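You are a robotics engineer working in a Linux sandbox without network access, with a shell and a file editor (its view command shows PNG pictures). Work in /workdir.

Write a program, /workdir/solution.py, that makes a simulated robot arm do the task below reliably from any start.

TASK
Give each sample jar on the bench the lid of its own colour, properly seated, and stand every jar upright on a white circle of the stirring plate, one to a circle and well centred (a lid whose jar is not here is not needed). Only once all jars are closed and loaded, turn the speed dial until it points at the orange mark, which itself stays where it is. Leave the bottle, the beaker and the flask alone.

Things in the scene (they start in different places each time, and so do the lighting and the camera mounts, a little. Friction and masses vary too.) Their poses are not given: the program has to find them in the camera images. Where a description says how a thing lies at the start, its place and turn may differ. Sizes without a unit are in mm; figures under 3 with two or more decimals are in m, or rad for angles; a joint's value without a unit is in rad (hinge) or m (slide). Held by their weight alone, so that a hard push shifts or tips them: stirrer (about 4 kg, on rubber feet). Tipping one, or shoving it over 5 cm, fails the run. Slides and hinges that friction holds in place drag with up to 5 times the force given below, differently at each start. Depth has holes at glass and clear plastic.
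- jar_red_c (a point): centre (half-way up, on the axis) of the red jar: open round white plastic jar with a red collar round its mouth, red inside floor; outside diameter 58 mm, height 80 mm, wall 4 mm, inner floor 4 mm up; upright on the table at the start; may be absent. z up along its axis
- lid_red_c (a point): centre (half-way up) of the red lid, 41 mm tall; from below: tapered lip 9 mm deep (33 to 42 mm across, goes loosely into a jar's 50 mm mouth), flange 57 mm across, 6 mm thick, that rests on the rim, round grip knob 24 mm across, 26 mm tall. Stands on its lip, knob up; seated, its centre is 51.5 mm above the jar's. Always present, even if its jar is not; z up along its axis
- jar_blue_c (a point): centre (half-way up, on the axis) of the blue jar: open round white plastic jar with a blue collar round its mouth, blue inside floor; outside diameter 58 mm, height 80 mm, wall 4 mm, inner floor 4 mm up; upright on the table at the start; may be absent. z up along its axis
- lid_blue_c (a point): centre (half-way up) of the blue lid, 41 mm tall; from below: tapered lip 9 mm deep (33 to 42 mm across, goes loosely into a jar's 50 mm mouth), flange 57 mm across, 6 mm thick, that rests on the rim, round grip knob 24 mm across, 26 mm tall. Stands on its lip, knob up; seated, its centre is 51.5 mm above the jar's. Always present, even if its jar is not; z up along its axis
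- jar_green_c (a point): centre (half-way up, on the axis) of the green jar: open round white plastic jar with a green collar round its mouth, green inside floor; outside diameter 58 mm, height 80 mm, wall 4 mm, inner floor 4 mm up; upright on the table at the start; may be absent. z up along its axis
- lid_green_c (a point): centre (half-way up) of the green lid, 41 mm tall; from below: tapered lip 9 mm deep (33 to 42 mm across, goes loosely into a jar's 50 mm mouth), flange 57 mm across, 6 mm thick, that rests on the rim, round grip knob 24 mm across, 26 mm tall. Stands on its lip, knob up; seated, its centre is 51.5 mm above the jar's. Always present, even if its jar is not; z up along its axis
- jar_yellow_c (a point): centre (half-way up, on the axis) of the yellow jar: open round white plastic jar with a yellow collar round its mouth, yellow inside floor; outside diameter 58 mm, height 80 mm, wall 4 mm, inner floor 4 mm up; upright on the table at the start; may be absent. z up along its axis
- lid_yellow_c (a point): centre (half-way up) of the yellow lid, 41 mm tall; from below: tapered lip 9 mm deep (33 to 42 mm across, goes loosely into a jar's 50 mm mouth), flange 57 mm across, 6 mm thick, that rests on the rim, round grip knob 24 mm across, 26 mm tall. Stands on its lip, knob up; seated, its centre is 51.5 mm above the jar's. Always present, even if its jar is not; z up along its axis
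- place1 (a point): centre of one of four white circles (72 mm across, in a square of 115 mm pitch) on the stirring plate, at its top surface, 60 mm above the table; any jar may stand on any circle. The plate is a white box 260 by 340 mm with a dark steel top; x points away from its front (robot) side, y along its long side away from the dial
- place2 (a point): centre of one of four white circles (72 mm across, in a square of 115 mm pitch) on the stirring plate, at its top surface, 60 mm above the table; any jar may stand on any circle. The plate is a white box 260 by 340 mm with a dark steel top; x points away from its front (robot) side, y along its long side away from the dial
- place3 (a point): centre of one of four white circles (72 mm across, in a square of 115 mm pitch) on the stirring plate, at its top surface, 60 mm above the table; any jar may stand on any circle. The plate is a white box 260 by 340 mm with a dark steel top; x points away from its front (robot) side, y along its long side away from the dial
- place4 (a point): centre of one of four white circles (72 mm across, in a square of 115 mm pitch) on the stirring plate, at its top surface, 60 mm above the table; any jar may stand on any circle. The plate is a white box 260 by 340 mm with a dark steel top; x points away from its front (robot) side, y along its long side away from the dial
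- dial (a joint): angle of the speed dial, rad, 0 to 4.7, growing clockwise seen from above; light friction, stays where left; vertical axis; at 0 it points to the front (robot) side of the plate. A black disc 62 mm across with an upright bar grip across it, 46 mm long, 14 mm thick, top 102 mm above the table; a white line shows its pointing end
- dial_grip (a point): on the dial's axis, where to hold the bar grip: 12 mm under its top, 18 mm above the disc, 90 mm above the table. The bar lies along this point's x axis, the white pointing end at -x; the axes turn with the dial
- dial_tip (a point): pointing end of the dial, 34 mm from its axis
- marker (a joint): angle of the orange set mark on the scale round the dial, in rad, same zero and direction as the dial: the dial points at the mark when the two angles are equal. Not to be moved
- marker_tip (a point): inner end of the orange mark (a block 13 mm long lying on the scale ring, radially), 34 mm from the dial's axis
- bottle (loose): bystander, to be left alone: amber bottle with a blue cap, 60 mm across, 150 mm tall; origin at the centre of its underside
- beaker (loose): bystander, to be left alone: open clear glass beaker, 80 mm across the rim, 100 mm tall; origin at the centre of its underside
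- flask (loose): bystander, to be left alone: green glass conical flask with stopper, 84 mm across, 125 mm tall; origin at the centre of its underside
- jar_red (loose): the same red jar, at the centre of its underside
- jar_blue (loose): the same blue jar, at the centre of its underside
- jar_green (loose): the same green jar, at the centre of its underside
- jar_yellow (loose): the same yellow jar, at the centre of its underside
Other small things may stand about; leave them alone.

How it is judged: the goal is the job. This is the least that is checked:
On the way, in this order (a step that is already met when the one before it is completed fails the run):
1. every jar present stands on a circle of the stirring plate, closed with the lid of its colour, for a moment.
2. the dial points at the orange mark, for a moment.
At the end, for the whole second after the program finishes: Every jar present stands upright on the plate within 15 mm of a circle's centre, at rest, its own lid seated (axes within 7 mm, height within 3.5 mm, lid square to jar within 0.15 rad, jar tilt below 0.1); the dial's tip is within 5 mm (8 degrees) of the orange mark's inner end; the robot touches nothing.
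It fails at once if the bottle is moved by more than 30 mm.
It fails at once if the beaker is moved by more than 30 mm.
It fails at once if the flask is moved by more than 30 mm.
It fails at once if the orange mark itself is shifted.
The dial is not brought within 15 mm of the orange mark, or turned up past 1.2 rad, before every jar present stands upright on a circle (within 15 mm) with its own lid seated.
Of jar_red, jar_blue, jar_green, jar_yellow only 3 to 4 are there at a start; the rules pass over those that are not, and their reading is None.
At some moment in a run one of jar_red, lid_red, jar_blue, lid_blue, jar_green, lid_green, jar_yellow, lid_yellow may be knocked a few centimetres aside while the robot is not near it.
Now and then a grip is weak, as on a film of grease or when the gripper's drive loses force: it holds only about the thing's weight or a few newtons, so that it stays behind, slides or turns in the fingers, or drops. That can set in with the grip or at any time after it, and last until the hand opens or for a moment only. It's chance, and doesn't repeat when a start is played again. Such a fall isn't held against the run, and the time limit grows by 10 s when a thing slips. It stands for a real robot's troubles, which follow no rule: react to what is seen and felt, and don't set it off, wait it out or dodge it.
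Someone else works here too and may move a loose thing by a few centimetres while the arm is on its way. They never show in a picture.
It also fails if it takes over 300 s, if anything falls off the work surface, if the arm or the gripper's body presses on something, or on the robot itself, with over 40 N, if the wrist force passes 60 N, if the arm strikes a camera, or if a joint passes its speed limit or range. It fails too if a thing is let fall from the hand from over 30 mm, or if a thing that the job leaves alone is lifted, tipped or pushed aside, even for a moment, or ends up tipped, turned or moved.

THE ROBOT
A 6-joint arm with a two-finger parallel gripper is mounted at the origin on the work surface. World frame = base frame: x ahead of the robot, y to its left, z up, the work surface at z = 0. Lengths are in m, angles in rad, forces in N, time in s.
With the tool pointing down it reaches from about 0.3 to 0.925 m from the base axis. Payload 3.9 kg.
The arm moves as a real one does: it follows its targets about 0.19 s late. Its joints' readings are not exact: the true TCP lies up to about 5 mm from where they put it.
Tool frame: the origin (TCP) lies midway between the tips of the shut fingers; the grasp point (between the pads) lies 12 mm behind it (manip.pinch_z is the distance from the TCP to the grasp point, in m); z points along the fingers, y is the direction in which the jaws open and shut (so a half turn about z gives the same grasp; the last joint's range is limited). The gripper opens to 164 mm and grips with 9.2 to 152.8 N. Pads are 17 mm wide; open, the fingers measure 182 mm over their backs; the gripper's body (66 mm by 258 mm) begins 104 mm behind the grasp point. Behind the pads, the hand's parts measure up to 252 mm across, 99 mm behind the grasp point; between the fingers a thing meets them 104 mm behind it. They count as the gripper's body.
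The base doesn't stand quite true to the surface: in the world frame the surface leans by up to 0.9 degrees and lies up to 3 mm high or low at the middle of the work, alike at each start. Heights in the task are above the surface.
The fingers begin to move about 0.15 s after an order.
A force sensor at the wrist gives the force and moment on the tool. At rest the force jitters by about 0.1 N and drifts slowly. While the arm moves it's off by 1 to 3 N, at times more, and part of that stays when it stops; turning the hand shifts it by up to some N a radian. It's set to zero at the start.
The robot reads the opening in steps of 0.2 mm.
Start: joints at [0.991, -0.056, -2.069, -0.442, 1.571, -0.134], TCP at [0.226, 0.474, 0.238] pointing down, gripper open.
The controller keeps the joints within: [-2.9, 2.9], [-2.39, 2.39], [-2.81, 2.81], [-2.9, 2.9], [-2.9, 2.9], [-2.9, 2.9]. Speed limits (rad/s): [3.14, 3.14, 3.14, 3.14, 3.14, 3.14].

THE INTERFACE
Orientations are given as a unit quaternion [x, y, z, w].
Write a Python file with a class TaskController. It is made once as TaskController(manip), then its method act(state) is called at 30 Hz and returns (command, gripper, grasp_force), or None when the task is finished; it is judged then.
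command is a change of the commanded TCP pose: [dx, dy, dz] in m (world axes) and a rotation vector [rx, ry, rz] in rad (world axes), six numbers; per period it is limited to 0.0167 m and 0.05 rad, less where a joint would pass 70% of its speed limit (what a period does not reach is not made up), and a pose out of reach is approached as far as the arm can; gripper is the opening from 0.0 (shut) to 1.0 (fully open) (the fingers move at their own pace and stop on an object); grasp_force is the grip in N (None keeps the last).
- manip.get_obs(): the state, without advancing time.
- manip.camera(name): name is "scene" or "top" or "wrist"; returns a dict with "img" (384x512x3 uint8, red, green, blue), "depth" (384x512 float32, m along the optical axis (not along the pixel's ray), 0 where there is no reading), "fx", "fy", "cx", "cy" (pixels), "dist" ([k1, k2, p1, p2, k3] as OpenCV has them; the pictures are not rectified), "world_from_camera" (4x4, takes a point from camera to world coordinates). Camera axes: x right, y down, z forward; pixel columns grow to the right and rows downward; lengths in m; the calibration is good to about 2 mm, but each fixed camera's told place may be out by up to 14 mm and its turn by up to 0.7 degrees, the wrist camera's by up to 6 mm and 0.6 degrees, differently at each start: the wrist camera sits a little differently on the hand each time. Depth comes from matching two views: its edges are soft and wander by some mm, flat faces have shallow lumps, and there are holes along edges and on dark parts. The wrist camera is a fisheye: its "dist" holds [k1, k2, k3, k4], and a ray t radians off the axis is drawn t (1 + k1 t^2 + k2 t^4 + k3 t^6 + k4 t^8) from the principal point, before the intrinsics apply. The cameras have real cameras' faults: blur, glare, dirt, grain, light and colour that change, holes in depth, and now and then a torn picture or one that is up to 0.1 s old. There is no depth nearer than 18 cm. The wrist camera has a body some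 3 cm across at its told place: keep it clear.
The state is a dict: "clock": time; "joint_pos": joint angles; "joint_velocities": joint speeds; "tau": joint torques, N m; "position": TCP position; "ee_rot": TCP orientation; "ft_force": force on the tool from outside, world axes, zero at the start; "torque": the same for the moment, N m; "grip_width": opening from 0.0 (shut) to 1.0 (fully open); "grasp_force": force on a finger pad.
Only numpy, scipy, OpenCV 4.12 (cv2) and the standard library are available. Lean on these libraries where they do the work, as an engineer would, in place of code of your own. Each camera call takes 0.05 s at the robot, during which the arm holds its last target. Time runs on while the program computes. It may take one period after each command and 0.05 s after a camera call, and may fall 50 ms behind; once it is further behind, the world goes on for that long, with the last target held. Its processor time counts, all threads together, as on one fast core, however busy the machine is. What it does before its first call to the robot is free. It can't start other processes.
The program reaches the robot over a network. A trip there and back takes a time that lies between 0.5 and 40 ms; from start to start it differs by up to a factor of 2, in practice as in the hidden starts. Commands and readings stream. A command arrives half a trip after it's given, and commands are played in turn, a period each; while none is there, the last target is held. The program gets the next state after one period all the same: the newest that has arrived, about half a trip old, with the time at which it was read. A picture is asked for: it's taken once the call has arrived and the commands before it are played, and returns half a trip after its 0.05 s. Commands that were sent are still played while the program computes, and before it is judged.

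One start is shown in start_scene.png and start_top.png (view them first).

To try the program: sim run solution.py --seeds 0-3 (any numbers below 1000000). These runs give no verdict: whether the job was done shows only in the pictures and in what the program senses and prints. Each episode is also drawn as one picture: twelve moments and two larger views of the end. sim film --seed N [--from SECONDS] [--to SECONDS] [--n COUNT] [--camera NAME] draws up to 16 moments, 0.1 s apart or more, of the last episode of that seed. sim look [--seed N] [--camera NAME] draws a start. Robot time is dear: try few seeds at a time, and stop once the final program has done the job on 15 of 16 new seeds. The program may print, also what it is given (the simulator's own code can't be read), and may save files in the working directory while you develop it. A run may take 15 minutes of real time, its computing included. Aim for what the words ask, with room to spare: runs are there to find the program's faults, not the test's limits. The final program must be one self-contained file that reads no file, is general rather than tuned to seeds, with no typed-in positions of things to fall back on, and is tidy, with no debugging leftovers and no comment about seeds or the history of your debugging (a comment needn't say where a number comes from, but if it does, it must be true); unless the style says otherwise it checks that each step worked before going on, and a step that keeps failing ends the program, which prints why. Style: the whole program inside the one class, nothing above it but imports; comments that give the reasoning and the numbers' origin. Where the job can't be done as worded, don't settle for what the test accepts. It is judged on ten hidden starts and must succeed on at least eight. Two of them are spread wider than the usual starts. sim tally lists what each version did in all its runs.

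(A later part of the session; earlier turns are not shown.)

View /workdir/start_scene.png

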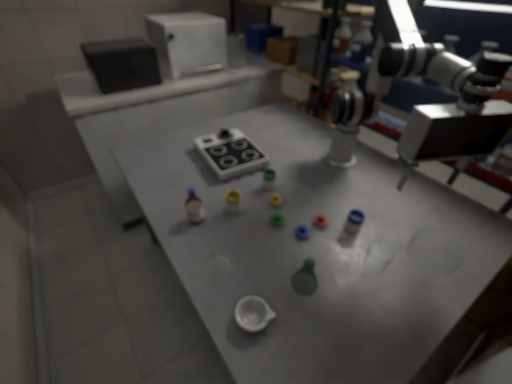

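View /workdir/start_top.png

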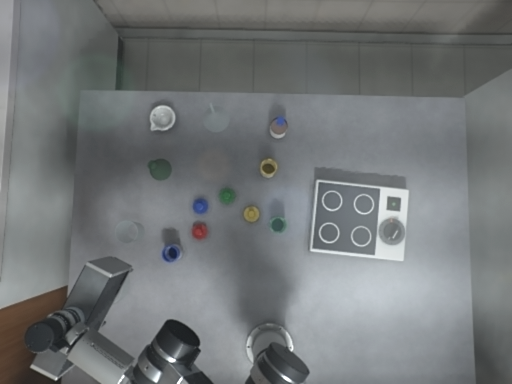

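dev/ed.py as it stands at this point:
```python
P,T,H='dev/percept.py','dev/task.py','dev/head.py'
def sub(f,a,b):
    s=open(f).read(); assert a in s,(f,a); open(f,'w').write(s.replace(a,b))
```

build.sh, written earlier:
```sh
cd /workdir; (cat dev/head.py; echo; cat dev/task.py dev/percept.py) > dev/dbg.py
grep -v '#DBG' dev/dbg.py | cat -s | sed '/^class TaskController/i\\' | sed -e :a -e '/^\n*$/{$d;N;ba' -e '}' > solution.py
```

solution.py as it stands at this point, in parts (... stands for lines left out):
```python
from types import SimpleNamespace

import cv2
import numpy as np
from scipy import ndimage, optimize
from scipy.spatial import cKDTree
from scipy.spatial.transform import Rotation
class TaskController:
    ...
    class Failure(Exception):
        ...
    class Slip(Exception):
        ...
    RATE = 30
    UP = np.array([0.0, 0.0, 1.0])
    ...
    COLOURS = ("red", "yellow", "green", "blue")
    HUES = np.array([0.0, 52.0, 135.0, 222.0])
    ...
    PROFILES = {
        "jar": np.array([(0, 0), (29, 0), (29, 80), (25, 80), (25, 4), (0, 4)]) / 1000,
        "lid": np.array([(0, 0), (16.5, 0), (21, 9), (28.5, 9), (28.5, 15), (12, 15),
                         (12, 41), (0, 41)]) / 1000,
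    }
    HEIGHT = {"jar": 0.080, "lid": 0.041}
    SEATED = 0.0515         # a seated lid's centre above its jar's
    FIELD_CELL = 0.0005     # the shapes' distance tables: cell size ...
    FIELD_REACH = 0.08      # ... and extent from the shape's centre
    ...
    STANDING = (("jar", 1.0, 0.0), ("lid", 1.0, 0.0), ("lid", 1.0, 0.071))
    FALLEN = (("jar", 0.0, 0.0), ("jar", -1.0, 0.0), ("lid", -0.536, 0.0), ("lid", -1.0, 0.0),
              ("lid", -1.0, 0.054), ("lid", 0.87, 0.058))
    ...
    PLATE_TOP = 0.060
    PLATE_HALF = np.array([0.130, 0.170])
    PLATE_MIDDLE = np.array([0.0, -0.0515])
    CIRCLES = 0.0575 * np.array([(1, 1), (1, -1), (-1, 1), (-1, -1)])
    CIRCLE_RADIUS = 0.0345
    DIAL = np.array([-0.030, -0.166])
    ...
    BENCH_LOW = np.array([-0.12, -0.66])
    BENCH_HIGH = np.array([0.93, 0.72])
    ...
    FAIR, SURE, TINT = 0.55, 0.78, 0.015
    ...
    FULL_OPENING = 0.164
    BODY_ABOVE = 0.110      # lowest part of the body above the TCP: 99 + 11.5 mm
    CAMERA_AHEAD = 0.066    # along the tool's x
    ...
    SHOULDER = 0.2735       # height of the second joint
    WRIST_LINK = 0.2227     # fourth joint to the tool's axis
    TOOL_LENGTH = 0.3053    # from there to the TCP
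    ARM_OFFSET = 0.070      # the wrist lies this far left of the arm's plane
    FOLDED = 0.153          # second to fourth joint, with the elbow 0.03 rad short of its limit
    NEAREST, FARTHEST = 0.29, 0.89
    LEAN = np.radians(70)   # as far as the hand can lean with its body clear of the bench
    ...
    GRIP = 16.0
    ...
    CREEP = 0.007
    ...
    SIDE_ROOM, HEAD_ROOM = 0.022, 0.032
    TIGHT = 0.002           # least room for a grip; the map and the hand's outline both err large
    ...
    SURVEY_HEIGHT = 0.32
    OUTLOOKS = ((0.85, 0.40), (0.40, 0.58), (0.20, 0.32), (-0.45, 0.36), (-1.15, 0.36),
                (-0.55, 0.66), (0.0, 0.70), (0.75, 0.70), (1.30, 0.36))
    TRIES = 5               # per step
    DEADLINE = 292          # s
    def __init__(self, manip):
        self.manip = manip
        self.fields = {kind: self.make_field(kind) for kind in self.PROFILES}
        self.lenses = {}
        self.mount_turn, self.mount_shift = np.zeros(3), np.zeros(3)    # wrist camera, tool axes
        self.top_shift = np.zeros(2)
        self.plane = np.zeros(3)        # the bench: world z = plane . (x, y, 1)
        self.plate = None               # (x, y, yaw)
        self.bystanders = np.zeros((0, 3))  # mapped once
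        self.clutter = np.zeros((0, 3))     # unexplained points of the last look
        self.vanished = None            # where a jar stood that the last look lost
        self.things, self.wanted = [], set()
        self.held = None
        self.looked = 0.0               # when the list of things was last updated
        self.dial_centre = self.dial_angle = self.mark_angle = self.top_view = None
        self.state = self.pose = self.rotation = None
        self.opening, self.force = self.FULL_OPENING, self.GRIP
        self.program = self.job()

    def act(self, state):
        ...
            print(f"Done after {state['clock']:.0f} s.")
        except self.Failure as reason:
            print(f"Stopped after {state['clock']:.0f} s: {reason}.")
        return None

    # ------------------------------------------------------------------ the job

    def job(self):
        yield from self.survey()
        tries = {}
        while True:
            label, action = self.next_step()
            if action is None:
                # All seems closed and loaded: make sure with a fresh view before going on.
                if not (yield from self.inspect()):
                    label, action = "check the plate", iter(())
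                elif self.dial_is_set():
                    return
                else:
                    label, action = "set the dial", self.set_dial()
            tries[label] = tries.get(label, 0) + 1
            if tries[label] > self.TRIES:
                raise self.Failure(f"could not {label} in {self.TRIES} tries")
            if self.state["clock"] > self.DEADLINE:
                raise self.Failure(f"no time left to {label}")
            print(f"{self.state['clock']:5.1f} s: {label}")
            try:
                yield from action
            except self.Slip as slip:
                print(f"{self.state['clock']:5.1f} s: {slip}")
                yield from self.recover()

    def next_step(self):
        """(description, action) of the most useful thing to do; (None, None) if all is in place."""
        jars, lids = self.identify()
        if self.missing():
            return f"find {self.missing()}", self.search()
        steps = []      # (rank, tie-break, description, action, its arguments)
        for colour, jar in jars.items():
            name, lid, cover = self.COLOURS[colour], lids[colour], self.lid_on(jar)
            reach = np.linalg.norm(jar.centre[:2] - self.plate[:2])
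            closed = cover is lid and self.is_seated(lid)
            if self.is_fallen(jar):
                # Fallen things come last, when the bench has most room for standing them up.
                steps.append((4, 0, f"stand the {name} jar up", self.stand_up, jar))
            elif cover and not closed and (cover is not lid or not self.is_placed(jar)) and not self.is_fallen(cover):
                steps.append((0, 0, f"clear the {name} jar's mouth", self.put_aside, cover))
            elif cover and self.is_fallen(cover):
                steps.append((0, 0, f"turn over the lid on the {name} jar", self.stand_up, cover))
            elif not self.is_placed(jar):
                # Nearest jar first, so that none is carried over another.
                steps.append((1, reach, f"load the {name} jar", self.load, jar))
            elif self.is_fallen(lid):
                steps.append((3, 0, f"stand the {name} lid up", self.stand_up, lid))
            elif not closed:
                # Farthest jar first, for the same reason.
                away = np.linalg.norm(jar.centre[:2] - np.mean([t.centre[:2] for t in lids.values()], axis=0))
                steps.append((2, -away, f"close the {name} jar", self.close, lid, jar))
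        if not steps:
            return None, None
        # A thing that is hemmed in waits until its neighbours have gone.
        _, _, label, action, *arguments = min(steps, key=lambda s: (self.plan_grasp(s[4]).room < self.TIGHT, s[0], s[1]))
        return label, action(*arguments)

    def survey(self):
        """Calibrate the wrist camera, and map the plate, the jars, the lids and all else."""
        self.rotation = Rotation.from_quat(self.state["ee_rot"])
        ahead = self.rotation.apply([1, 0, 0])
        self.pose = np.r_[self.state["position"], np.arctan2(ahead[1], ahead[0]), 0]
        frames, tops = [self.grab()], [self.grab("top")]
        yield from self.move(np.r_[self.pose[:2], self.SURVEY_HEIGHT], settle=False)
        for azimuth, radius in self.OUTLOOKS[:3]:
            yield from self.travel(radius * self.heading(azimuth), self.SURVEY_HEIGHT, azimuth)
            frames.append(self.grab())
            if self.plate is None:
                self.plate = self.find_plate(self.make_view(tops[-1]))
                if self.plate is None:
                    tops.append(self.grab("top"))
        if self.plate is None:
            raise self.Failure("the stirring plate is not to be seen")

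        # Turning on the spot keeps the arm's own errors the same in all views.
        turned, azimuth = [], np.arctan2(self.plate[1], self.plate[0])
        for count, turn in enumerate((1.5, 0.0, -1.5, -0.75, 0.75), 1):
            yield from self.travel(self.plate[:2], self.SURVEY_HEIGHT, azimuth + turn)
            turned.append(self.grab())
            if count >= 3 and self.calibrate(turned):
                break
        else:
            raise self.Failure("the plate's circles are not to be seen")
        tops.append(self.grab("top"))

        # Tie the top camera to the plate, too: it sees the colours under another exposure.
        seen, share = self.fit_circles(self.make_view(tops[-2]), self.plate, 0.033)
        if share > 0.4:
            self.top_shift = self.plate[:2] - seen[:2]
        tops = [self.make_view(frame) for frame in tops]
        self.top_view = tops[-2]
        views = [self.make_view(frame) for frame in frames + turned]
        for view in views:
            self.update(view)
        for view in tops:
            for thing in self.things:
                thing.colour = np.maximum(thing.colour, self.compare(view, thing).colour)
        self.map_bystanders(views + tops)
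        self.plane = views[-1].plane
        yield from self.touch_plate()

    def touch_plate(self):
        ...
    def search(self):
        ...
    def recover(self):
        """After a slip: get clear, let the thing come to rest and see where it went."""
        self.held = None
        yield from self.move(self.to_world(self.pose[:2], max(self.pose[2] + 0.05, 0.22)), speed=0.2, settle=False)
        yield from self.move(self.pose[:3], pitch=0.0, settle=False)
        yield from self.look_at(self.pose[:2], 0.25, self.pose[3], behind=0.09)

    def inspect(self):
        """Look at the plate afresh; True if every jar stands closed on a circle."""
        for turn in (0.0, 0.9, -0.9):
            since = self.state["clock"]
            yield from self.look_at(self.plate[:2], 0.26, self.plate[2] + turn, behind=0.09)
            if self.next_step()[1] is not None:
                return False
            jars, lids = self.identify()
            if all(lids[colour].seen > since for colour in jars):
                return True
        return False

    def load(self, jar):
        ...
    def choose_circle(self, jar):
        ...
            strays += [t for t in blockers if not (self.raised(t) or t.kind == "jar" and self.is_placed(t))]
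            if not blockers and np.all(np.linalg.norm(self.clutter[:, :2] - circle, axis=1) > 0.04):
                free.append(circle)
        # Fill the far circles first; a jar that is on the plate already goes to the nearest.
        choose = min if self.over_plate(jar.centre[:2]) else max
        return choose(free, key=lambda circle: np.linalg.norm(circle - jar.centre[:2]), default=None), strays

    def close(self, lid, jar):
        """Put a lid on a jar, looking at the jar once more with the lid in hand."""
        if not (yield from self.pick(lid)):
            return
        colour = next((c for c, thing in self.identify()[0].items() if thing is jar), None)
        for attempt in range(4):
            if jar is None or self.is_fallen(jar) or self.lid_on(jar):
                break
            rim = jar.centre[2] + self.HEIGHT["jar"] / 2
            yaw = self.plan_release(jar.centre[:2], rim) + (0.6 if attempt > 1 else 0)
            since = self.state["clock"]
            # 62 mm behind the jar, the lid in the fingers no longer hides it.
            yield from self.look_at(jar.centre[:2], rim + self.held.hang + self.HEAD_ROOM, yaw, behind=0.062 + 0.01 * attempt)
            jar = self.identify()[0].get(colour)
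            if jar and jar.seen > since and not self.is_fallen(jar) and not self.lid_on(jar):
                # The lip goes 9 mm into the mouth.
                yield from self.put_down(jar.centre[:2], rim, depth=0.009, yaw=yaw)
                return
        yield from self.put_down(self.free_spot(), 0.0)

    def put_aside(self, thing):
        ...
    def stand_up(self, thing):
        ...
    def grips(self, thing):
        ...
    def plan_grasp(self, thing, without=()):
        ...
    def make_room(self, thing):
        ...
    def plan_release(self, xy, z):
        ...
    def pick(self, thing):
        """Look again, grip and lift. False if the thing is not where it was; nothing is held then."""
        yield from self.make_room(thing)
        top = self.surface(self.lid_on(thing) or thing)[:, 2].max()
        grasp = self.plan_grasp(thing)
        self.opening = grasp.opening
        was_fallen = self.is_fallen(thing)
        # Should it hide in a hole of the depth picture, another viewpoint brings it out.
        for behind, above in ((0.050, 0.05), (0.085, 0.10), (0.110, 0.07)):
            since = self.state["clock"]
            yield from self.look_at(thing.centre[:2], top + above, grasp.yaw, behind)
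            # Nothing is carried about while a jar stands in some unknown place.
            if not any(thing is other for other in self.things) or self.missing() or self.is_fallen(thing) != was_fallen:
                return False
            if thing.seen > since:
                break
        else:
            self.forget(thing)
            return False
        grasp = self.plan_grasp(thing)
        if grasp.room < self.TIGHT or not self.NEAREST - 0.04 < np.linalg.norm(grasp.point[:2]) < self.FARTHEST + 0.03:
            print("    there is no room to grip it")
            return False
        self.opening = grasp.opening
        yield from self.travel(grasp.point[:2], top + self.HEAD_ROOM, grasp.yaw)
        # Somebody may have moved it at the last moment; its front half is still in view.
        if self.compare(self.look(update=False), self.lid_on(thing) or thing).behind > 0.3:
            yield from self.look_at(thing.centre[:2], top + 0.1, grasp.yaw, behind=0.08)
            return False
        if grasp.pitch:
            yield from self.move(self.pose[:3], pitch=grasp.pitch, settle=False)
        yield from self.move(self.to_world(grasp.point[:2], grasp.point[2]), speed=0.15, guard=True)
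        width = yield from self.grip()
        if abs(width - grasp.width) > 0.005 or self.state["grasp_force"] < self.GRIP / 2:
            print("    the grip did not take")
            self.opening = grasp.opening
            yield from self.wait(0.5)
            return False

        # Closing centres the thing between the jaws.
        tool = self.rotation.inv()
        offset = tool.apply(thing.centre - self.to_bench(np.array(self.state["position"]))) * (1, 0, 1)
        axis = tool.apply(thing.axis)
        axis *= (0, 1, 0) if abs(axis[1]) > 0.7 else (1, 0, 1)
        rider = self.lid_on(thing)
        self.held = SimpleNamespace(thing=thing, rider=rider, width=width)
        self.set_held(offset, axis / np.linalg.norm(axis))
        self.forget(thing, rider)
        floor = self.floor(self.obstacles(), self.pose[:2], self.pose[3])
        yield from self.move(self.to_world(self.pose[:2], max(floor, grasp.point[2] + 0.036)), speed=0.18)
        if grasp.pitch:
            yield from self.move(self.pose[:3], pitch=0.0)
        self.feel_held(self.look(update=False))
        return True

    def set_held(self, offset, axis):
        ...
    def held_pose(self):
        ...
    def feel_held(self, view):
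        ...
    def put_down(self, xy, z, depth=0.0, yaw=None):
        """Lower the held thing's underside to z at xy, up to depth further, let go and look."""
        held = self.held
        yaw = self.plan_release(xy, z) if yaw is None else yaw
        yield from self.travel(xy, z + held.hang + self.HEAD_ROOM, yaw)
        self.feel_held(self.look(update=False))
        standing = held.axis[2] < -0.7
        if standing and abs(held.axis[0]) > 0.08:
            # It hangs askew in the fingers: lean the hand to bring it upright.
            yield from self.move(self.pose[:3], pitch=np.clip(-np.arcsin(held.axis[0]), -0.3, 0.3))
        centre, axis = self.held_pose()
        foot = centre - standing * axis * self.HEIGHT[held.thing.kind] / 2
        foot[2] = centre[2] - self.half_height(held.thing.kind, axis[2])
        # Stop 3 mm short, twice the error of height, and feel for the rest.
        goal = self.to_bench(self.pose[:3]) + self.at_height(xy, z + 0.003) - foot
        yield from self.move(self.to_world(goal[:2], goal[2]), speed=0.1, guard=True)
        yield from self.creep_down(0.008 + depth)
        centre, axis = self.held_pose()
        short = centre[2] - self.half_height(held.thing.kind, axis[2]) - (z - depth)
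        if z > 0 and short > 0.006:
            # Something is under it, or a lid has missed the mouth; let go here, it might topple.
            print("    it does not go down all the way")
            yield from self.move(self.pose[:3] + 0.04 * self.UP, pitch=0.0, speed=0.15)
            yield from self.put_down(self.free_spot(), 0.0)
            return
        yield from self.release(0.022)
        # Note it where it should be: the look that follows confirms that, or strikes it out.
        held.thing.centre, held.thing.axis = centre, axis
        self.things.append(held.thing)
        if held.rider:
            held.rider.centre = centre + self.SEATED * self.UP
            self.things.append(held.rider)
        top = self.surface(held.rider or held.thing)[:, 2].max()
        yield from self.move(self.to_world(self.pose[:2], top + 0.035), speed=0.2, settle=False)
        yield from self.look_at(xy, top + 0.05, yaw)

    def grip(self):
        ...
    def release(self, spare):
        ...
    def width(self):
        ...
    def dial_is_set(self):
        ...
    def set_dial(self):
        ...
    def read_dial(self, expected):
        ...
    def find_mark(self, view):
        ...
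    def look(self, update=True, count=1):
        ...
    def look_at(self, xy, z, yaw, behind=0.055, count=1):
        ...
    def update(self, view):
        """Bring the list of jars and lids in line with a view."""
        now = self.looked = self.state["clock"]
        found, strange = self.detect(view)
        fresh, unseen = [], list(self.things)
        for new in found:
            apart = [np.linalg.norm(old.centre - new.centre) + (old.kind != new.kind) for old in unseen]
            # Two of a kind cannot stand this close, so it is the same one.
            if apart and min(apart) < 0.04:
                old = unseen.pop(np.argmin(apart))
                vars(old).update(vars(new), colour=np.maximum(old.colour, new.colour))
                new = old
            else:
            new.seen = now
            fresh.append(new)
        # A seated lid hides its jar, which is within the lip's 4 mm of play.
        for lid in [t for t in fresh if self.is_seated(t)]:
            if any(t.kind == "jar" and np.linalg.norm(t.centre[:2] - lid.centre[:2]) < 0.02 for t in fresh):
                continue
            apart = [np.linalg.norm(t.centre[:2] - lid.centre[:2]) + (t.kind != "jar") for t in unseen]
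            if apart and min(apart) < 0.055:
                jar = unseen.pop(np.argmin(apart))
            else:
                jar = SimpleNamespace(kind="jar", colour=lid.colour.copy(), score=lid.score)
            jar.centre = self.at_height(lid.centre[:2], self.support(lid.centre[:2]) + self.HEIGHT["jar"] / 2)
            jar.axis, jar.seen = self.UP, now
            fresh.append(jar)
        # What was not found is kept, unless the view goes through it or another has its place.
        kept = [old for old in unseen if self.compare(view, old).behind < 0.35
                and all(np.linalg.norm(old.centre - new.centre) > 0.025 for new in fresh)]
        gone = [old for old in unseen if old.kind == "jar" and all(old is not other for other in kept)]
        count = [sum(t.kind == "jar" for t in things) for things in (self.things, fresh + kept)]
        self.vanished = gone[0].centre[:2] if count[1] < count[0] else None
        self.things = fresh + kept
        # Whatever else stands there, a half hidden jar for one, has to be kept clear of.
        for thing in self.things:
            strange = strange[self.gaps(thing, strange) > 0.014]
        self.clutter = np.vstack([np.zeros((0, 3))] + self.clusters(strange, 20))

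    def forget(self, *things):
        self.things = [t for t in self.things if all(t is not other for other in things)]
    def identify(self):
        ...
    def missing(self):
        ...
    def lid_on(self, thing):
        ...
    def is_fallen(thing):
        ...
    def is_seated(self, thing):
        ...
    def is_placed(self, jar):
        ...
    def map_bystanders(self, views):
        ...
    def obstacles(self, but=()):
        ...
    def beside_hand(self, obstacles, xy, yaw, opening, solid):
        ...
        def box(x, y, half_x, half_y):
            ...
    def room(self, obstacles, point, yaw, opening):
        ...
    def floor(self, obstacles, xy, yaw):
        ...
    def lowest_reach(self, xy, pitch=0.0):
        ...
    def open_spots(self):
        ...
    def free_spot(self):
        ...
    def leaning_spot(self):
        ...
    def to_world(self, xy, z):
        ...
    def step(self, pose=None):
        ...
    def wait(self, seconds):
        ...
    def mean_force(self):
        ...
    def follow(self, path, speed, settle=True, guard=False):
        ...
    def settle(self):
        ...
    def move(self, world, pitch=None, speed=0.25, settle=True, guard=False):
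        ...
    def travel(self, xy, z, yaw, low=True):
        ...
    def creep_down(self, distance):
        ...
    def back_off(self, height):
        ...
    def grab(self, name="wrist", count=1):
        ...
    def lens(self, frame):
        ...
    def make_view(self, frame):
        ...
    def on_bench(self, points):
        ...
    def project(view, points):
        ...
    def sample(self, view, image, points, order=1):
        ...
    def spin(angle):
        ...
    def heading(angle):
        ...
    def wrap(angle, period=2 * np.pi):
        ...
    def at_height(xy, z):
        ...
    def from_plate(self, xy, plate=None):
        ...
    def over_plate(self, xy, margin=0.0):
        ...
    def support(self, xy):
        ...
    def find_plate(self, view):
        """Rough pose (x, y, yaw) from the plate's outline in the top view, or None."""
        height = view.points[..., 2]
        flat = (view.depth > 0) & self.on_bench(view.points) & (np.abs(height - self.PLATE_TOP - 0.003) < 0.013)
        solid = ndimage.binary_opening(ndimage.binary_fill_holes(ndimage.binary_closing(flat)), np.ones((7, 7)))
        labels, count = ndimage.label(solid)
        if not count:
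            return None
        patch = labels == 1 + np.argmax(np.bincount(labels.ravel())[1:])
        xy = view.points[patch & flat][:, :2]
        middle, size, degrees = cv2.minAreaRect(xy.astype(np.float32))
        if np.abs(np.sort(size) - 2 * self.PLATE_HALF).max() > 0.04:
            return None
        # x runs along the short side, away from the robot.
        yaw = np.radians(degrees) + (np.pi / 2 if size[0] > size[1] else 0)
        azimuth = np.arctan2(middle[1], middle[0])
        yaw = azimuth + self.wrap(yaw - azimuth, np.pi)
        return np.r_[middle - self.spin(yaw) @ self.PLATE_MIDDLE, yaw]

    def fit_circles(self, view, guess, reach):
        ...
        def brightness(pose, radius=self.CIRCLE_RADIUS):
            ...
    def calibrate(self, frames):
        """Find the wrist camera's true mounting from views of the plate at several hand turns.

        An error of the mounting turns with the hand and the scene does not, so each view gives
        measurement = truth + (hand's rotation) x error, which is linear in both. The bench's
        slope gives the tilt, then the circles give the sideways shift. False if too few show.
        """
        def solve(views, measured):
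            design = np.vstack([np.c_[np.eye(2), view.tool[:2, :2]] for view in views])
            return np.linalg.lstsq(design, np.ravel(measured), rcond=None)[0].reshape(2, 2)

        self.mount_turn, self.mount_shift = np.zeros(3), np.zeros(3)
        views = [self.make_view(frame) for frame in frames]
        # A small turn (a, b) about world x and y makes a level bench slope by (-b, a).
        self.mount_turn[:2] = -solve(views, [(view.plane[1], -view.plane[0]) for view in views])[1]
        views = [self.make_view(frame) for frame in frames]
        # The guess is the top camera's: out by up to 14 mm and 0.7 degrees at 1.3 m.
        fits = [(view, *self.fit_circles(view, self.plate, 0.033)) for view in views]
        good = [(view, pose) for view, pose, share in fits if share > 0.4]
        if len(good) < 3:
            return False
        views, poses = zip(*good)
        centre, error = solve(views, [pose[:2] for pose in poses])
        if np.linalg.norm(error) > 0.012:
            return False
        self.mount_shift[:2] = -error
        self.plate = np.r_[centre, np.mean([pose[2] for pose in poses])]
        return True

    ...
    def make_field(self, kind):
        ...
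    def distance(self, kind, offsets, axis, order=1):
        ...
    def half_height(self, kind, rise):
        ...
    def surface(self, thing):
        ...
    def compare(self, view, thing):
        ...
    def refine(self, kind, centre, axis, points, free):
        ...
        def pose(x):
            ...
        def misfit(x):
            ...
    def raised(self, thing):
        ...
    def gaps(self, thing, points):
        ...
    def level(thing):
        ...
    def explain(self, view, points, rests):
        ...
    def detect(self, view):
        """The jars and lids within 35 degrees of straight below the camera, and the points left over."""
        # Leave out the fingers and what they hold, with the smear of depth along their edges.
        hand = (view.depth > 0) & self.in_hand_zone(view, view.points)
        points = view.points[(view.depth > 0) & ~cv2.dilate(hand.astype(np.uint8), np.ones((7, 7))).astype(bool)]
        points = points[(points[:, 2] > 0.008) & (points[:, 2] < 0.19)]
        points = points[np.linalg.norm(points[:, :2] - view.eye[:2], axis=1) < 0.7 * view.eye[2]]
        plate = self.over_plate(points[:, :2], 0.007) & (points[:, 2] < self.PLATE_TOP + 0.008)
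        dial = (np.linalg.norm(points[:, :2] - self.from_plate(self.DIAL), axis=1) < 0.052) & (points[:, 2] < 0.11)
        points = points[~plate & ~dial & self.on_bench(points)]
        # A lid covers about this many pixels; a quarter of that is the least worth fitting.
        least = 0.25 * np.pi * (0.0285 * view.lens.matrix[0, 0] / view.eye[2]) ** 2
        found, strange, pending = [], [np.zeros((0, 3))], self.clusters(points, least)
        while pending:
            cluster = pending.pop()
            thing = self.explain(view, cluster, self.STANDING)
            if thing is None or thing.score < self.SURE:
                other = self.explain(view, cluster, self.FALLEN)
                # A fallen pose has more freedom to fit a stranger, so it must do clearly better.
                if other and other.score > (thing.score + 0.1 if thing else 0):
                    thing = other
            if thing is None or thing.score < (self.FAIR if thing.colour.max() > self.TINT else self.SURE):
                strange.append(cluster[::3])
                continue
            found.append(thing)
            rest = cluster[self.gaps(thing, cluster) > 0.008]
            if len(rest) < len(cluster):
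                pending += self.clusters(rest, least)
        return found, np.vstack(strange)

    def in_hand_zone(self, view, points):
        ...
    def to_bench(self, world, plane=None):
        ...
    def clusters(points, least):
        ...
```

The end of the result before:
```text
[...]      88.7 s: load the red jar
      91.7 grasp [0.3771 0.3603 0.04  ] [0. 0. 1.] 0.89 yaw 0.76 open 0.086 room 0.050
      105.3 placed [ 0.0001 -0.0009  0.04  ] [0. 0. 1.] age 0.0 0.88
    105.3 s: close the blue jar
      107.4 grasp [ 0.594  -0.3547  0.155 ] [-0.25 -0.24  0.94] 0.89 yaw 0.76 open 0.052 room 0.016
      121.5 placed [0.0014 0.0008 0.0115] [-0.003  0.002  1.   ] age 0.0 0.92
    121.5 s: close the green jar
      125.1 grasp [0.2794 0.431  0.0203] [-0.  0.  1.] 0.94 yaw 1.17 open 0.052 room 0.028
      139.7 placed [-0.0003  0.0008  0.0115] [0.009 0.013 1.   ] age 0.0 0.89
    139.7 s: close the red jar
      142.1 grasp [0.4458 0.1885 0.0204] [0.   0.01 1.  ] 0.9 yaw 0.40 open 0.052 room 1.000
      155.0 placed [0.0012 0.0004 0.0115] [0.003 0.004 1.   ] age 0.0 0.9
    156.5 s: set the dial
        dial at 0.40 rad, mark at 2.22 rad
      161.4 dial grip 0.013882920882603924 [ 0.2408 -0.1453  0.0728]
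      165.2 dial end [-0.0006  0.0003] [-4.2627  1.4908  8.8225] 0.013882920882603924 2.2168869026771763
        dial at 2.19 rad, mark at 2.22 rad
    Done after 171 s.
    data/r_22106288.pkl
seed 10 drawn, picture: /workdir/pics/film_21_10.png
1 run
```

```bash
cd /workdir; python3 - <<'E'
import sys;sys.path.insert(0,'dev')
from ed import *
s=open(T).read()
a=s.index('    def job(self');b=s.index('    def survey(self')
s=s[:a]+'''    def job(self):
        yield from self.survey()
        tries = Counter()
        while True:
            steps = self.steps()
            if steps:
                self.doing, action = next(iter(steps.items()))
            # All seems closed and loaded: make sure with a fresh view before going on.
            elif not (yield from self.inspect()):
                self.doing, action = "get a good look at the closed jars", None
            elif self.dial_is_set():
                return
            else:
                self.doing, action = "set the dial", self.set_dial
            tries[self.doing] += 1
            if tries[self.doing] > self.TRIES:
                raise self.Failure(f"could not {self.doing} in {self.TRIES} tries")
            if self.state["clock"] > self.DEADLINE:
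                raise self.Failure(f"no time left to {self.doing}")
            if action:
                print(f"{self.state['clock']:5.1f} s: {self.doing}")
                try:
                    yield from action()
                except self.Slip as slip:
                    print(f"    {slip}")
                    yield from self.recover()

    def steps(self):
        """What is left to do with jars and lids, as {description: action}, the most urgent first."""
        if self.missing():
            return {f"find {self.missing()}": self.search}
        jars, lids = self.identify()
        steps = []      # (rank, tie-break, description, action, the thing it grips first, ...)
        for colour, jar in jars.items():
            name, lid, cover = self.COLOURS[colour], lids[colour], self.lid_on(jar)
            closed = cover is lid and self.is_seated(lid)
            if cover and self.is_fallen(cover):
                steps.append((0, 0, f"turn over the lid on the {name} jar", self.stand_up, cover))
            elif cover and not closed and not (cover is lid and self.is_placed(jar)):
                steps.append((0, 0, f"clear the {name} jar's mouth", self.put_aside, cover))
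            elif self.is_fallen(jar):
                # Fallen things come last, when the bench has most room for standing them up.
                steps.append((4, 0, f"stand the {name} jar up", self.stand_up, jar))
            elif not self.is_placed(jar):
                # The jar nearest the plate goes first, so that none is carried over another.
                away = np.linalg.norm(jar.centre[:2] - self.plate[:2])
                steps.append((1, away, f"load the {name} jar", self.load, jar))
            elif self.is_fallen(lid):
                steps.append((3, 0, f"stand the {name} lid up", self.stand_up, lid))
            elif not closed:
                # The jar farthest from the lids is closed first, for the same reason.
                away = np.linalg.norm(jar.centre[:2] - np.mean([t.centre[:2] for t in lids.values()], axis=0))
                steps.append((2, -away, f"close the {name} jar", self.close, lid, colour))
        # A thing that is hemmed in waits until its neighbours have gone.
        steps.sort(key=lambda step: (self.plan_grasp(step[4]).room < self.TIGHT, step[0], step[1]))
        return {step[2]: partial(*step[3:]) for step in steps}

'''+s[b:]
open(T,'w').write(s)
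sub(H,"from types import","from collections import Counter\nfrom functools import partial\nfrom types import")
sub(H,"        self.held = None\n","        self.held = self.doing = None\n")
sub(T,"if self.next_step()[1] is not None:","if self.steps():")
sub(T,'''    def close(self, lid, jar):
        """Put a lid on a jar, looking''','''    def close(self, lid, colour):
        """Put a lid on the jar of this colour, looking''')
sub(T,"        colour = next((c for c, thing in self.identify()[0].items() if thing is jar), None)\n","        jar = self.identify()[0].get(colour)\n")
sub(T,"        was_fallen = self.is_fallen(thing)\n","")
sub(T,'''            # Nothing is carried about while a jar stands in some unknown place.
            if not any(thing is other for other in self.things) or self.missing() or self.is_fallen(thing) != was_fallen:''','''            # The look may have shown that it has gone, or that something else is needed.
            if not any(thing is other for other in self.things) or self.doing not in self.steps():''')
sub(P,"if other and other.score > (thing.score + 0.1 if thing else 0):","if other and other.score > max(self.FAIR + 0.17, thing.score + 0.1 if thing else 0):")
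sub(T,'''                vars(old).update(vars(new), colour=np.maximum(old.colour, new.colour))
''','''                old.colour = np.maximum(old.colour, new.colour)
                # A poor view is a few mm out; it must not spoil a better one of an unmoved thing.
                if min(apart) > 0.007 or new.quality > old.quality - 0.05:
                    old.centre, old.axis, old.quality = new.centre, new.axis, new.quality
                old.score = new.score  #DBG
''')
sub(T,'''        for new in found:
            apart''','''        for new in found:
            # The camera's errors grow with the distance from straight below it.
            new.quality = new.score - np.linalg.norm(new.centre[:2] - view.eye[:2]) * 2
            apart''')
sub(T,'''jar = SimpleNamespace(kind="jar", colour=lid.colour.copy(), score=lid.score)''','''jar = SimpleNamespace(kind="jar", colour=lid.colour.copy())
                jar.score = 0  #DBG''')
sub(T,"jar.axis, jar.seen = self.UP, now","jar.axis, jar.seen, jar.quality = self.UP, now, 0.0")
sub(T,"        held.thing.centre, held.thing.axis = centre, axis\n","        held.thing.centre, held.thing.axis, held.thing.quality = centre, axis, 0.0\n")
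sub(T,"held.rider.centre = centre + self.SEATED * self.UP","held.rider.centre, held.rider.quality = centre + self.SEATED * self.UP, 0.0")
sub(T,'''        yield from self.make_room(thing)
''','''        yield from self.make_room(thing)
        # Whatever is seen from close by now counts, not what was seen before.
        thing.quality = -1.0
''')
sub(T,'''        for thing in self.things:
            strange = strange[self.gaps(thing, strange) > 0.014]
''','''        for thing in self.things:
            strange = strange[self.gaps(thing, strange) > 0.014]
            # A jar or lid that the survey missed went on the map as a bystander.
            apart = np.linalg.norm(self.bystanders[:, :2] - thing.centre[:2], axis=1)
            if not self.is_fallen(thing) and np.sum(apart < 0.03) > 20:
                self.bystanders = self.bystanders[apart > 0.044]
''')
sub(P,'''        solid = ndimage.binary_opening(ndimage.binary_fill_holes(ndimage.binary_closing(flat)), np.ones((7, 7)))
''','''        # The opening is wider than a jar (17 pixels), so that one next to the plate is cut off.
        solid = ndimage.binary_opening(ndimage.binary_fill_holes(ndimage.binary_closing(flat)), np.ones((19, 19)))
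''')
sub(P,"        good = [(view, pose)","        self.dbg('shares', [round(float(f[2]), 2) for f in fits], 'exposure', np.median(frames[0]['img'][50:200, 100:400]))  #DBG\n        good = [(view, pose)")
E
sh dev/build.sh; time sim run dev/dbg.py --seeds 20-27 > out2.txt; cat out2.txt | grep -v -E " (cand|held|width|cue|bar|down|grasp|dial grip|dial end) |^ +[0-9.]+ (jar|lid) " | cut -c1-210
```

```text
seed 20: ran (133.74 s, 4.29 s of it while the program computed)
  peaks (forces smoothed over 0.04 s; joint_speed as a share of its limit): {'wrist_N': 20.26, 'joint_speed': 0.38}; upsets: ['jar_red was moved 26 mm at 21.2 s']
  printed:
      12.0 shares [0.89, 0.9, 0.86] exposure 101.0
      18.9 cal [-0.0037  0.0069  0.    ] [-0.0011 -0.0003  0.0055] [ 0.5611 -0.2887  0.0095] [0.0036 0.007 ]
     18.9 s: load the yellow jar
      34.7 placed [-0.0001 -0.0006  0.04  ] [0. 0. 1.] age 0.0 0.81
     34.7 s: load the red jar
      50.0 placed [ 0.0002 -0.0005  0.04  ] [0. 0. 1.] age 0.0 0.85
     50.0 s: load the green jar
      63.5 unsettled [ 0.0019 -0.001   0.0025] 0.006615524802589311 [-0.5586  0.219  -2.2    -0.8548  1.5708 -0.1267] [-0.0002 -0.0007 -0.0001 -0.0007  0.0004 -0.0003] [-1.6392  1.4462 13.6786]
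      66.6 placed [-0.0001 -0.0004  0.04  ] [0. 0. 1.] age 0.0 0.81
     66.6 s: close the red jar
      81.9 placed [0.0004 0.0005 0.0107] [-0.001  0.009  1.   ] age 0.0 0.88
     81.9 s: close the yellow jar
      84.1 new jar [ 0.7633 -0.0143  0.04  ] [0. 0. 1.] 0.6 [ 0.05  0.   -0.   -0.  ]
      97.4 placed [-0.001   0.0001  0.0106] [-0.004 -0.003  1.   ] age 0.0 0.89
     97.4 s: close the green jar
      115.1 placed [-0.0002  0.0005  0.0106] [-0.006  0.006  1.   ] age 0.0 0.89
    116.4 s: set the dial
        dial at 0.18 rad, mark at 2.43 rad
        dial at 2.43 rad, mark at 2.43 rad
    Done after 132 s.
    data/r_22143636.pkl
seed 21: ran (134.07 s, 6.62 s of it while the program computed)
  peaks (forces smoothed over 0.04 s; joint_speed as a share of its limit): {'wrist_N': 20.19, 'joint_speed': 0.4}; upsets: ['lid_red knocked at 44.6 s']
  printed:
      11.9 shares [0.74, 0.82, 1.0] exposure 87.0
      19.1 cal [ 0.0057 -0.0002  0.    ] [-0.0015  0.0013  0.0006] [ 0.6265 -0.1292 -0.1653] [-0.0093 -0.0128]
     19.1 s: load the red jar
        the jar slipped out of the fingers
      27.7 new jar [0.6112 0.0916 0.04  ] [0. 0. 1.] 0.76 [0.76 0.   0.   0.  ]
     27.7 s: load the red jar
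      39.6 placed [ 0.0007 -0.001   0.04  ] [0. 0. 1.] age 0.0 0.85
     39.6 s: load the yellow jar
      53.5 placed [-0.0003 -0.0004  0.04  ] [0. 0. 1.] age 0.0 0.83
     53.5 s: load the green jar
      55.9 new lid [0.4569 0.4099 0.0205] [-0.01  0.    1.  ] 0.94 [0.66 0.   0.   0.  ]
      55.9 gone lid [0.4138 0.4281 0.0206]
      68.9 placed [-0.002  -0.0002  0.04  ] [0. 0. 1.] age 0.0 0.8
     68.9 s: close the red jar
      85.3 placed [0.0021 0.0009 0.012 ] [-0.002 -0.002  1.   ] age 0.0 0.9
     85.3 s: close the yellow jar
      100.5 placed [0.0023 0.0008 0.012 ] [0.002 0.006 1.   ] age 0.0 0.85
    100.5 s: close the green jar
      116.4 placed [0.0004 0.0005 0.012 ] [ 0.002 -0.     1.   ] age 0.0 0.9
    118.0 s: set the dial
        dial at 0.30 rad, mark at 1.97 rad
        dial at 1.95 rad, mark at 1.97 rad
    Done after 132 s.
    data/r_22144579.pkl
seed 22: ran (166.71 s, 8.4 s of it while the program computed)
  peaks (forces smoothed over 0.04 s; joint_speed as a share of its limit): {'wrist_N': 19.74, 'joint_speed': 0.46}
  printed:
      12.0 shares [0.89, 0.92, 0.9] exposure 74.0
      19.4 cal [ 0.0014 -0.0032  0.    ] [ 0.0029  0.0001 -0.0054] [ 0.5362 -0.3082  0.0645] [0.011 0.001]
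     19.4 s: load the yellow jar
      32.8 placed [-0.0001 -0.0005  0.04  ] [0. 0. 1.] age 0.0 0.84
     32.8 s: load the green jar
      47.8 placed [ 0.0014 -0.0034  0.04  ] [0. 0. 1.] age 0.0 0.74
     47.8 s: load the blue jar
      62.5 placed [-0.0002 -0.0004  0.04  ] [0. 0. 1.] age 0.0 0.83
     62.5 s: load the red jar
      78.5 placed [-0.0004  0.0003  0.04  ] [0. 0. 1.] age 0.0 0.84
     78.5 s: close the green jar
      94.2 placed [ 0.0007 -0.0001  0.0127] [ 0.006 -0.001  1.   ] age 0.0 0.92
     94.2 s: close the yellow jar
      111.3 placed [-0.0003 -0.0002  0.0126] [-0.001 -0.006  1.   ] age 0.0 0.91
    111.3 s: close the red jar
        the lid slipped out of the fingers
      119.8 new lid [0.394  0.1854 0.0208] [0.   0.02 1.  ] 0.96 [0.61 0.   0.   0.  ]
    119.8 s: close the red jar
      134.5 placed [0.0004 0.001  0.0126] [0.008 0.004 1.   ] age 0.0 0.92
    134.5 s: close the blue jar
      148.8 placed [0.0013 0.0017 0.0128] [ 0.005 -0.001  1.   ] age 0.0 0.89
    150.2 s: set the dial
        dial at 0.46 rad, mark at 2.13 rad
        dial at 2.13 rad, mark at 2.13 rad
    Done after 165 s.
    data/r_22153573.pkl
seed 23: ran (131.99 s, 6.64 s of it while the program computed)
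  peaks (forces smoothed over 0.04 s; joint_speed as a share of its limit): {'wrist_N': 28.07, 'joint_speed': 0.47}; upsets: ['lid_red was moved 27 mm at 14.7 s', 'jar_yellow knocked at 38.9 s']
  printed:
      11.6 shares [0.96, 0.94, 0.95] exposure 255.0
      18.4 cal [0.0029 0.0065 0.    ] [0.0011 0.0004 0.0024] [ 0.526  -0.1213 -0.1614] [0.0038 0.0056]
     18.4 s: load the green jar
      32.1 placed [-0.0001 -0.0006  0.04  ] [0. 0. 1.] age 0.0 0.83
     32.1 s: load the yellow jar
        the jar slipped out of the fingers
      40.5 new jar [0.5173 0.1984 0.04  ] [0. 0. 1.] 0.81 [0.   0.34 0.   0.  ]
     40.5 s: load the yellow jar
      53.6 placed [-0.0005 -0.0006  0.04  ] [0. 0. 1.] age 0.0 0.86
     53.6 s: load the blue jar
      68.6 placed [ 0.0002 -0.0006  0.04  ] [0. 0. 1.] age 0.0 0.82
     68.6 s: close the green jar
      84.0 placed [-0.0009 -0.0008  0.0124] [-0.    -0.002  1.   ] age 0.0 0.86
     84.0 s: close the yellow jar
      99.4 placed [0.0012 0.0002 0.0122] [0.005 0.006 1.   ] age 0.0 0.88
     99.4 s: close the blue jar
      115.2 placed [0.0016 0.0004 0.0124] [0.    0.004 1.   ] age 0.0 0.9
    116.5 s: set the dial
        dial at 0.39 rad, mark at 1.69 rad
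        dial at 1.69 rad, mark at 1.69 rad
    Done after 130 s.
    data/r_22145015.pkl
seed 24: ran (157.65 s, 7.26 s of it while the program computed)
  peaks (forces smoothed over 0.04 s; joint_speed as a share of its limit): {'wrist_N': 19.96, 'joint_speed': 0.39}; upsets: ['jar_red was moved 35 mm at 21.0 s', 'jar_blue knocked at 36.9 s']
  printed:
      11.9 shares [0.66, 0.91, 0.89] exposure 255.0
      18.9 cal [-0.0046 -0.0019  0.    ] [-0.0042  0.0043 -0.002 ] [ 0.6093 -0.2155  0.0044] [ 0.0109 -0.0164]
     18.9 s: load the blue jar
      22.0 gone jar [0.6125 0.2165 0.04  ]
      22.0 clutter 99 [0.605 0.192 0.045]
      24.7 new jar [0.5802 0.2017 0.04  ] [0. 0. 1.] 0.82 [0.42 0.   0.   0.  ]
      35.9 placed [-0.0004 -0.0005  0.04  ] [0. 0. 1.] age 0.0 0.87
     35.9 s: load the red jar
      50.6 placed [ 0.0004 -0.0008  0.04  ] [0. 0. 1.] age 0.0 0.8
     50.6 s: load the blue jar
      62.3 placed [-0.0004 -0.0006  0.04  ] [0. 0. 1.] age 0.0 0.85
     62.3 s: load the green jar
        the jar slipped out of the fingers
      70.8 new jar [0.3826 0.2626 0.04  ] [0. 0. 1.] 0.77 [0.   0.   0.21 0.  ]
     70.8 s: load the green jar
      84.8 placed [ 0.0001 -0.0005  0.04  ] [0. 0. 1.] age 0.0 0.8
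     84.8 s: close the red jar
      101.9 placed [-0.0009  0.002   0.0117] [-0.008  0.006  1.   ] age 0.0 0.89
    101.9 s: close the blue jar
      117.8 placed [-0.0008 -0.      0.0119] [-0.003  0.001  1.   ] age 0.0 0.86
    117.8 s: close the green jar
        the lid slipped out of the fingers
      125.9 new lid [0.484  0.1546 0.0205] [-0.  0.  1.] 0.98 [0.   0.   0.07 0.  ]
    125.9 s: close the green jar
      140.2 placed [-0.0007 -0.0001  0.0119] [-0.01  0.01  1.  ] age 0.0 0.86
    141.7 s: set the dial
        dial at 0.35 rad, mark at 1.86 rad
        dial at 1.85 rad, mark at 1.86 rad
    Done after 156 s.
    data/r_22179138.pkl
seed 25: ran (157.87 s, 7.63 s of it while the program computed)
  peaks (forces smoothed over 0.04 s; joint_speed as a share of its limit): {'wrist_N': 29.12, 'joint_speed': 0.48}
  printed:
      11.7 shares [0.93, 0.98, 0.92] exposure 192.0
      18.7 cal [-0.0066 -0.0032  0.    ] [ 0.0036  0.0034 -0.002 ] [ 0.458  -0.2134 -0.0514] [0.0117 0.0001]
     18.7 s: load the green jar
      33.4 placed [-0.0004 -0.0003  0.04  ] [0. 0. 1.] age 0.0 0.87
     33.4 s: load the blue jar
      48.9 placed [-0.0007 -0.002   0.04  ] [0. 0. 1.] age 0.0 0.81
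     48.9 s: load the yellow jar
      64.6 placed [-0.0003  0.0002  0.04  ] [0. 0. 1.] age 0.0 0.87
     64.6 s: load the red jar
      80.3 placed [ 0.0016 -0.0032  0.04  ] [0. 0. 1.] age 0.0 0.77
     80.3 s: close the green jar
      96.8 placed [-0.0002 -0.0004  0.0124] [-0.007  0.004  1.   ] age 0.0 0.89
     96.8 s: close the blue jar
      112.1 placed [0.0005 0.0005 0.0126] [-0.01   0.011  1.   ] age 0.0 0.92
    112.1 s: close the yellow jar
      127.0 placed [ 0.0019 -0.      0.0124] [0.001 0.006 1.   ] age 0.0 0.9
    127.0 s: close the red jar
      141.4 placed [ 0.0015 -0.0004  0.0125] [-0.004  0.004  1.   ] age 0.0 0.9
    142.9 s: set the dial
        dial at 0.48 rad, mark at 1.55 rad
        dial at 1.53 rad, mark at 1.55 rad
    Done after 156 s.
    data/r_22177817.pkl
seed 26: ran (172.77 s, 8.32 s of it while the program computed)
  peaks (forces smoothed over 0.04 s; joint_speed as a share of its limit): {'wrist_N': 22.11, 'joint_speed': 0.41}; upsets: ['jar_red knocked at 60.2 s']
  printed:
      11.8 shares [0.92, 1.0, 0.97] exposure 200.0
      18.4 cal [-0.0056  0.0045  0.    ] [ 0.0043  0.001  -0.0001] [ 0.5529 -0.229   0.0761] [ 0.0205 -0.0094]
     18.4 s: load the red jar
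      32.4 placed [ 0.0003 -0.0011  0.04  ] [0. 0. 1.] age 0.0 0.85
     32.4 s: load the yellow jar
        the jar slipped out of the fingers
      40.8 new jar [0.5189 0.2117 0.04  ] [0. 0. 1.] 0.79 [0.   0.11 0.   0.  ]
     40.8 s: load the yellow jar
      54.4 placed [-0.0006 -0.0006  0.04  ] [0. 0. 1.] age 0.0 0.84
     54.4 s: load the green jar
      64.0 new jar [ 0.5562 -0.3199  0.1   ] [0. 0. 1.] 0.77 [ 0.18  0.   -0.   -0.  ]
      64.0 gone jar [ 0.6149 -0.2831  0.1   ]
      72.2 placed [-0.0004 -0.0011  0.04  ] [0. 0. 1.] age 0.0 0.67
     72.2 s: load the red jar
        the jar slipped out of the fingers
      82.6 new jar [ 0.5593 -0.3209  0.1   ] [0. 0. 1.] 0.87 [0.07 0.   0.   0.  ]
     82.6 s: load the red jar
      97.0 placed [ 0.     -0.0009  0.04  ] [0. 0. 1.] age 0.0 0.84
     97.0 s: close the yellow jar
      113.3 placed [ 0.0006 -0.      0.0119] [0.002 0.005 1.   ] age 0.0 0.92
    113.3 s: close the green jar
      128.9 placed [-0.0009  0.      0.0119] [-0.009  0.004  1.   ] age 0.0 0.91
    128.9 s: close the red jar
      143.6 placed [-0.0003 -0.0007  0.0121] [ 0.004 -0.002  1.   ] age 0.0 0.87
    145.0 s: set the dial
        dial at 0.29 rad, mark at 3.19 rad
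        dial at 2.99 rad, mark at 3.19 rad
    161.7 s: set the dial
        dial at 3.19 rad, mark at 3.19 rad
    Done after 171 s.
    data/r_22187618.pkl
seed 27: ran (156.65 s, 7.01 s of it while the program computed)
  peaks (forces smoothed over 0.04 s; joint_speed as a share of its limit): {'wrist_N': 20.73, 'joint_speed': 0.36}; upsets: ['jar_red was moved 32 mm at 20.6 s']
  printed:
      12.1 shares [0.88, 0.86, 0.9] exposure 211.0
      18.8 cal [ 0.0062 -0.0025  0.    ] [ 0.0001 -0.0021 -0.0025] [ 0.5957 -0.258  -0.0709] [-0.007   0.0032]
     18.8 s: load the green jar
      32.7 placed [ 0.0004 -0.0006  0.04  ] [0. 0. 1.] age 0.0 0.82
     32.7 s: load the red jar
      47.3 placed [ 0.0001 -0.0003  0.04  ] [0. 0. 1.] age 0.0 0.82
     47.3 s: load the blue jar
      61.6 placed [ 0.0002 -0.0005  0.04  ] [0. 0. 1.] age 0.0 0.82
     61.6 s: load the yellow jar
      76.9 placed [ 0.0003 -0.0008  0.04  ] [0. 0. 1.] age 0.0 0.8
     76.9 s: close the green jar
      91.4 placed [0.0007 0.0003 0.0117] [-0.003 -0.     1.   ] age 0.0 0.85
     91.4 s: close the red jar
      106.5 placed [ 0.0003 -0.0001  0.0117] [-0.002  0.003  1.   ] age 0.0 0.85
    106.5 s: close the blue jar
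      122.7 placed [0.001  0.0006 0.0118] [-0.004  0.003  1.   ] age 0.0 0.9
    122.7 s: close the yellow jar
      138.1 placed [ 0.0002 -0.0002  0.0118] [-0.009  0.003  1.   ] age 0.0 0.84
    139.8 s: set the dial
        dial at 0.02 rad, mark at 2.20 rad
        dial at 2.17 rad, mark at 2.20 rad
    Done after 155 s.
    data/r_22188891.pkl
seed 20 drawn, picture: /workdir/pics/film_32_20.png
seed 21 drawn, picture: /workdir/pics/film_32_21.png
seed 22 drawn, picture: /workdir/pics/film_32_22.png
seed 23 drawn, picture: /workdir/pics/film_32_23.png
seed 24 drawn, picture: /workdir/pics/film_32_24.png
seed 25 drawn, picture: /workdir/pics/film_32_25.png
seed 26 drawn, picture: /workdir/pics/film_32_26.png
seed 27 drawn, picture: /workdir/pics/film_32_27.png
8 run

real	12m29.305s
user	0m0.048s
sys	0m0.015s
```

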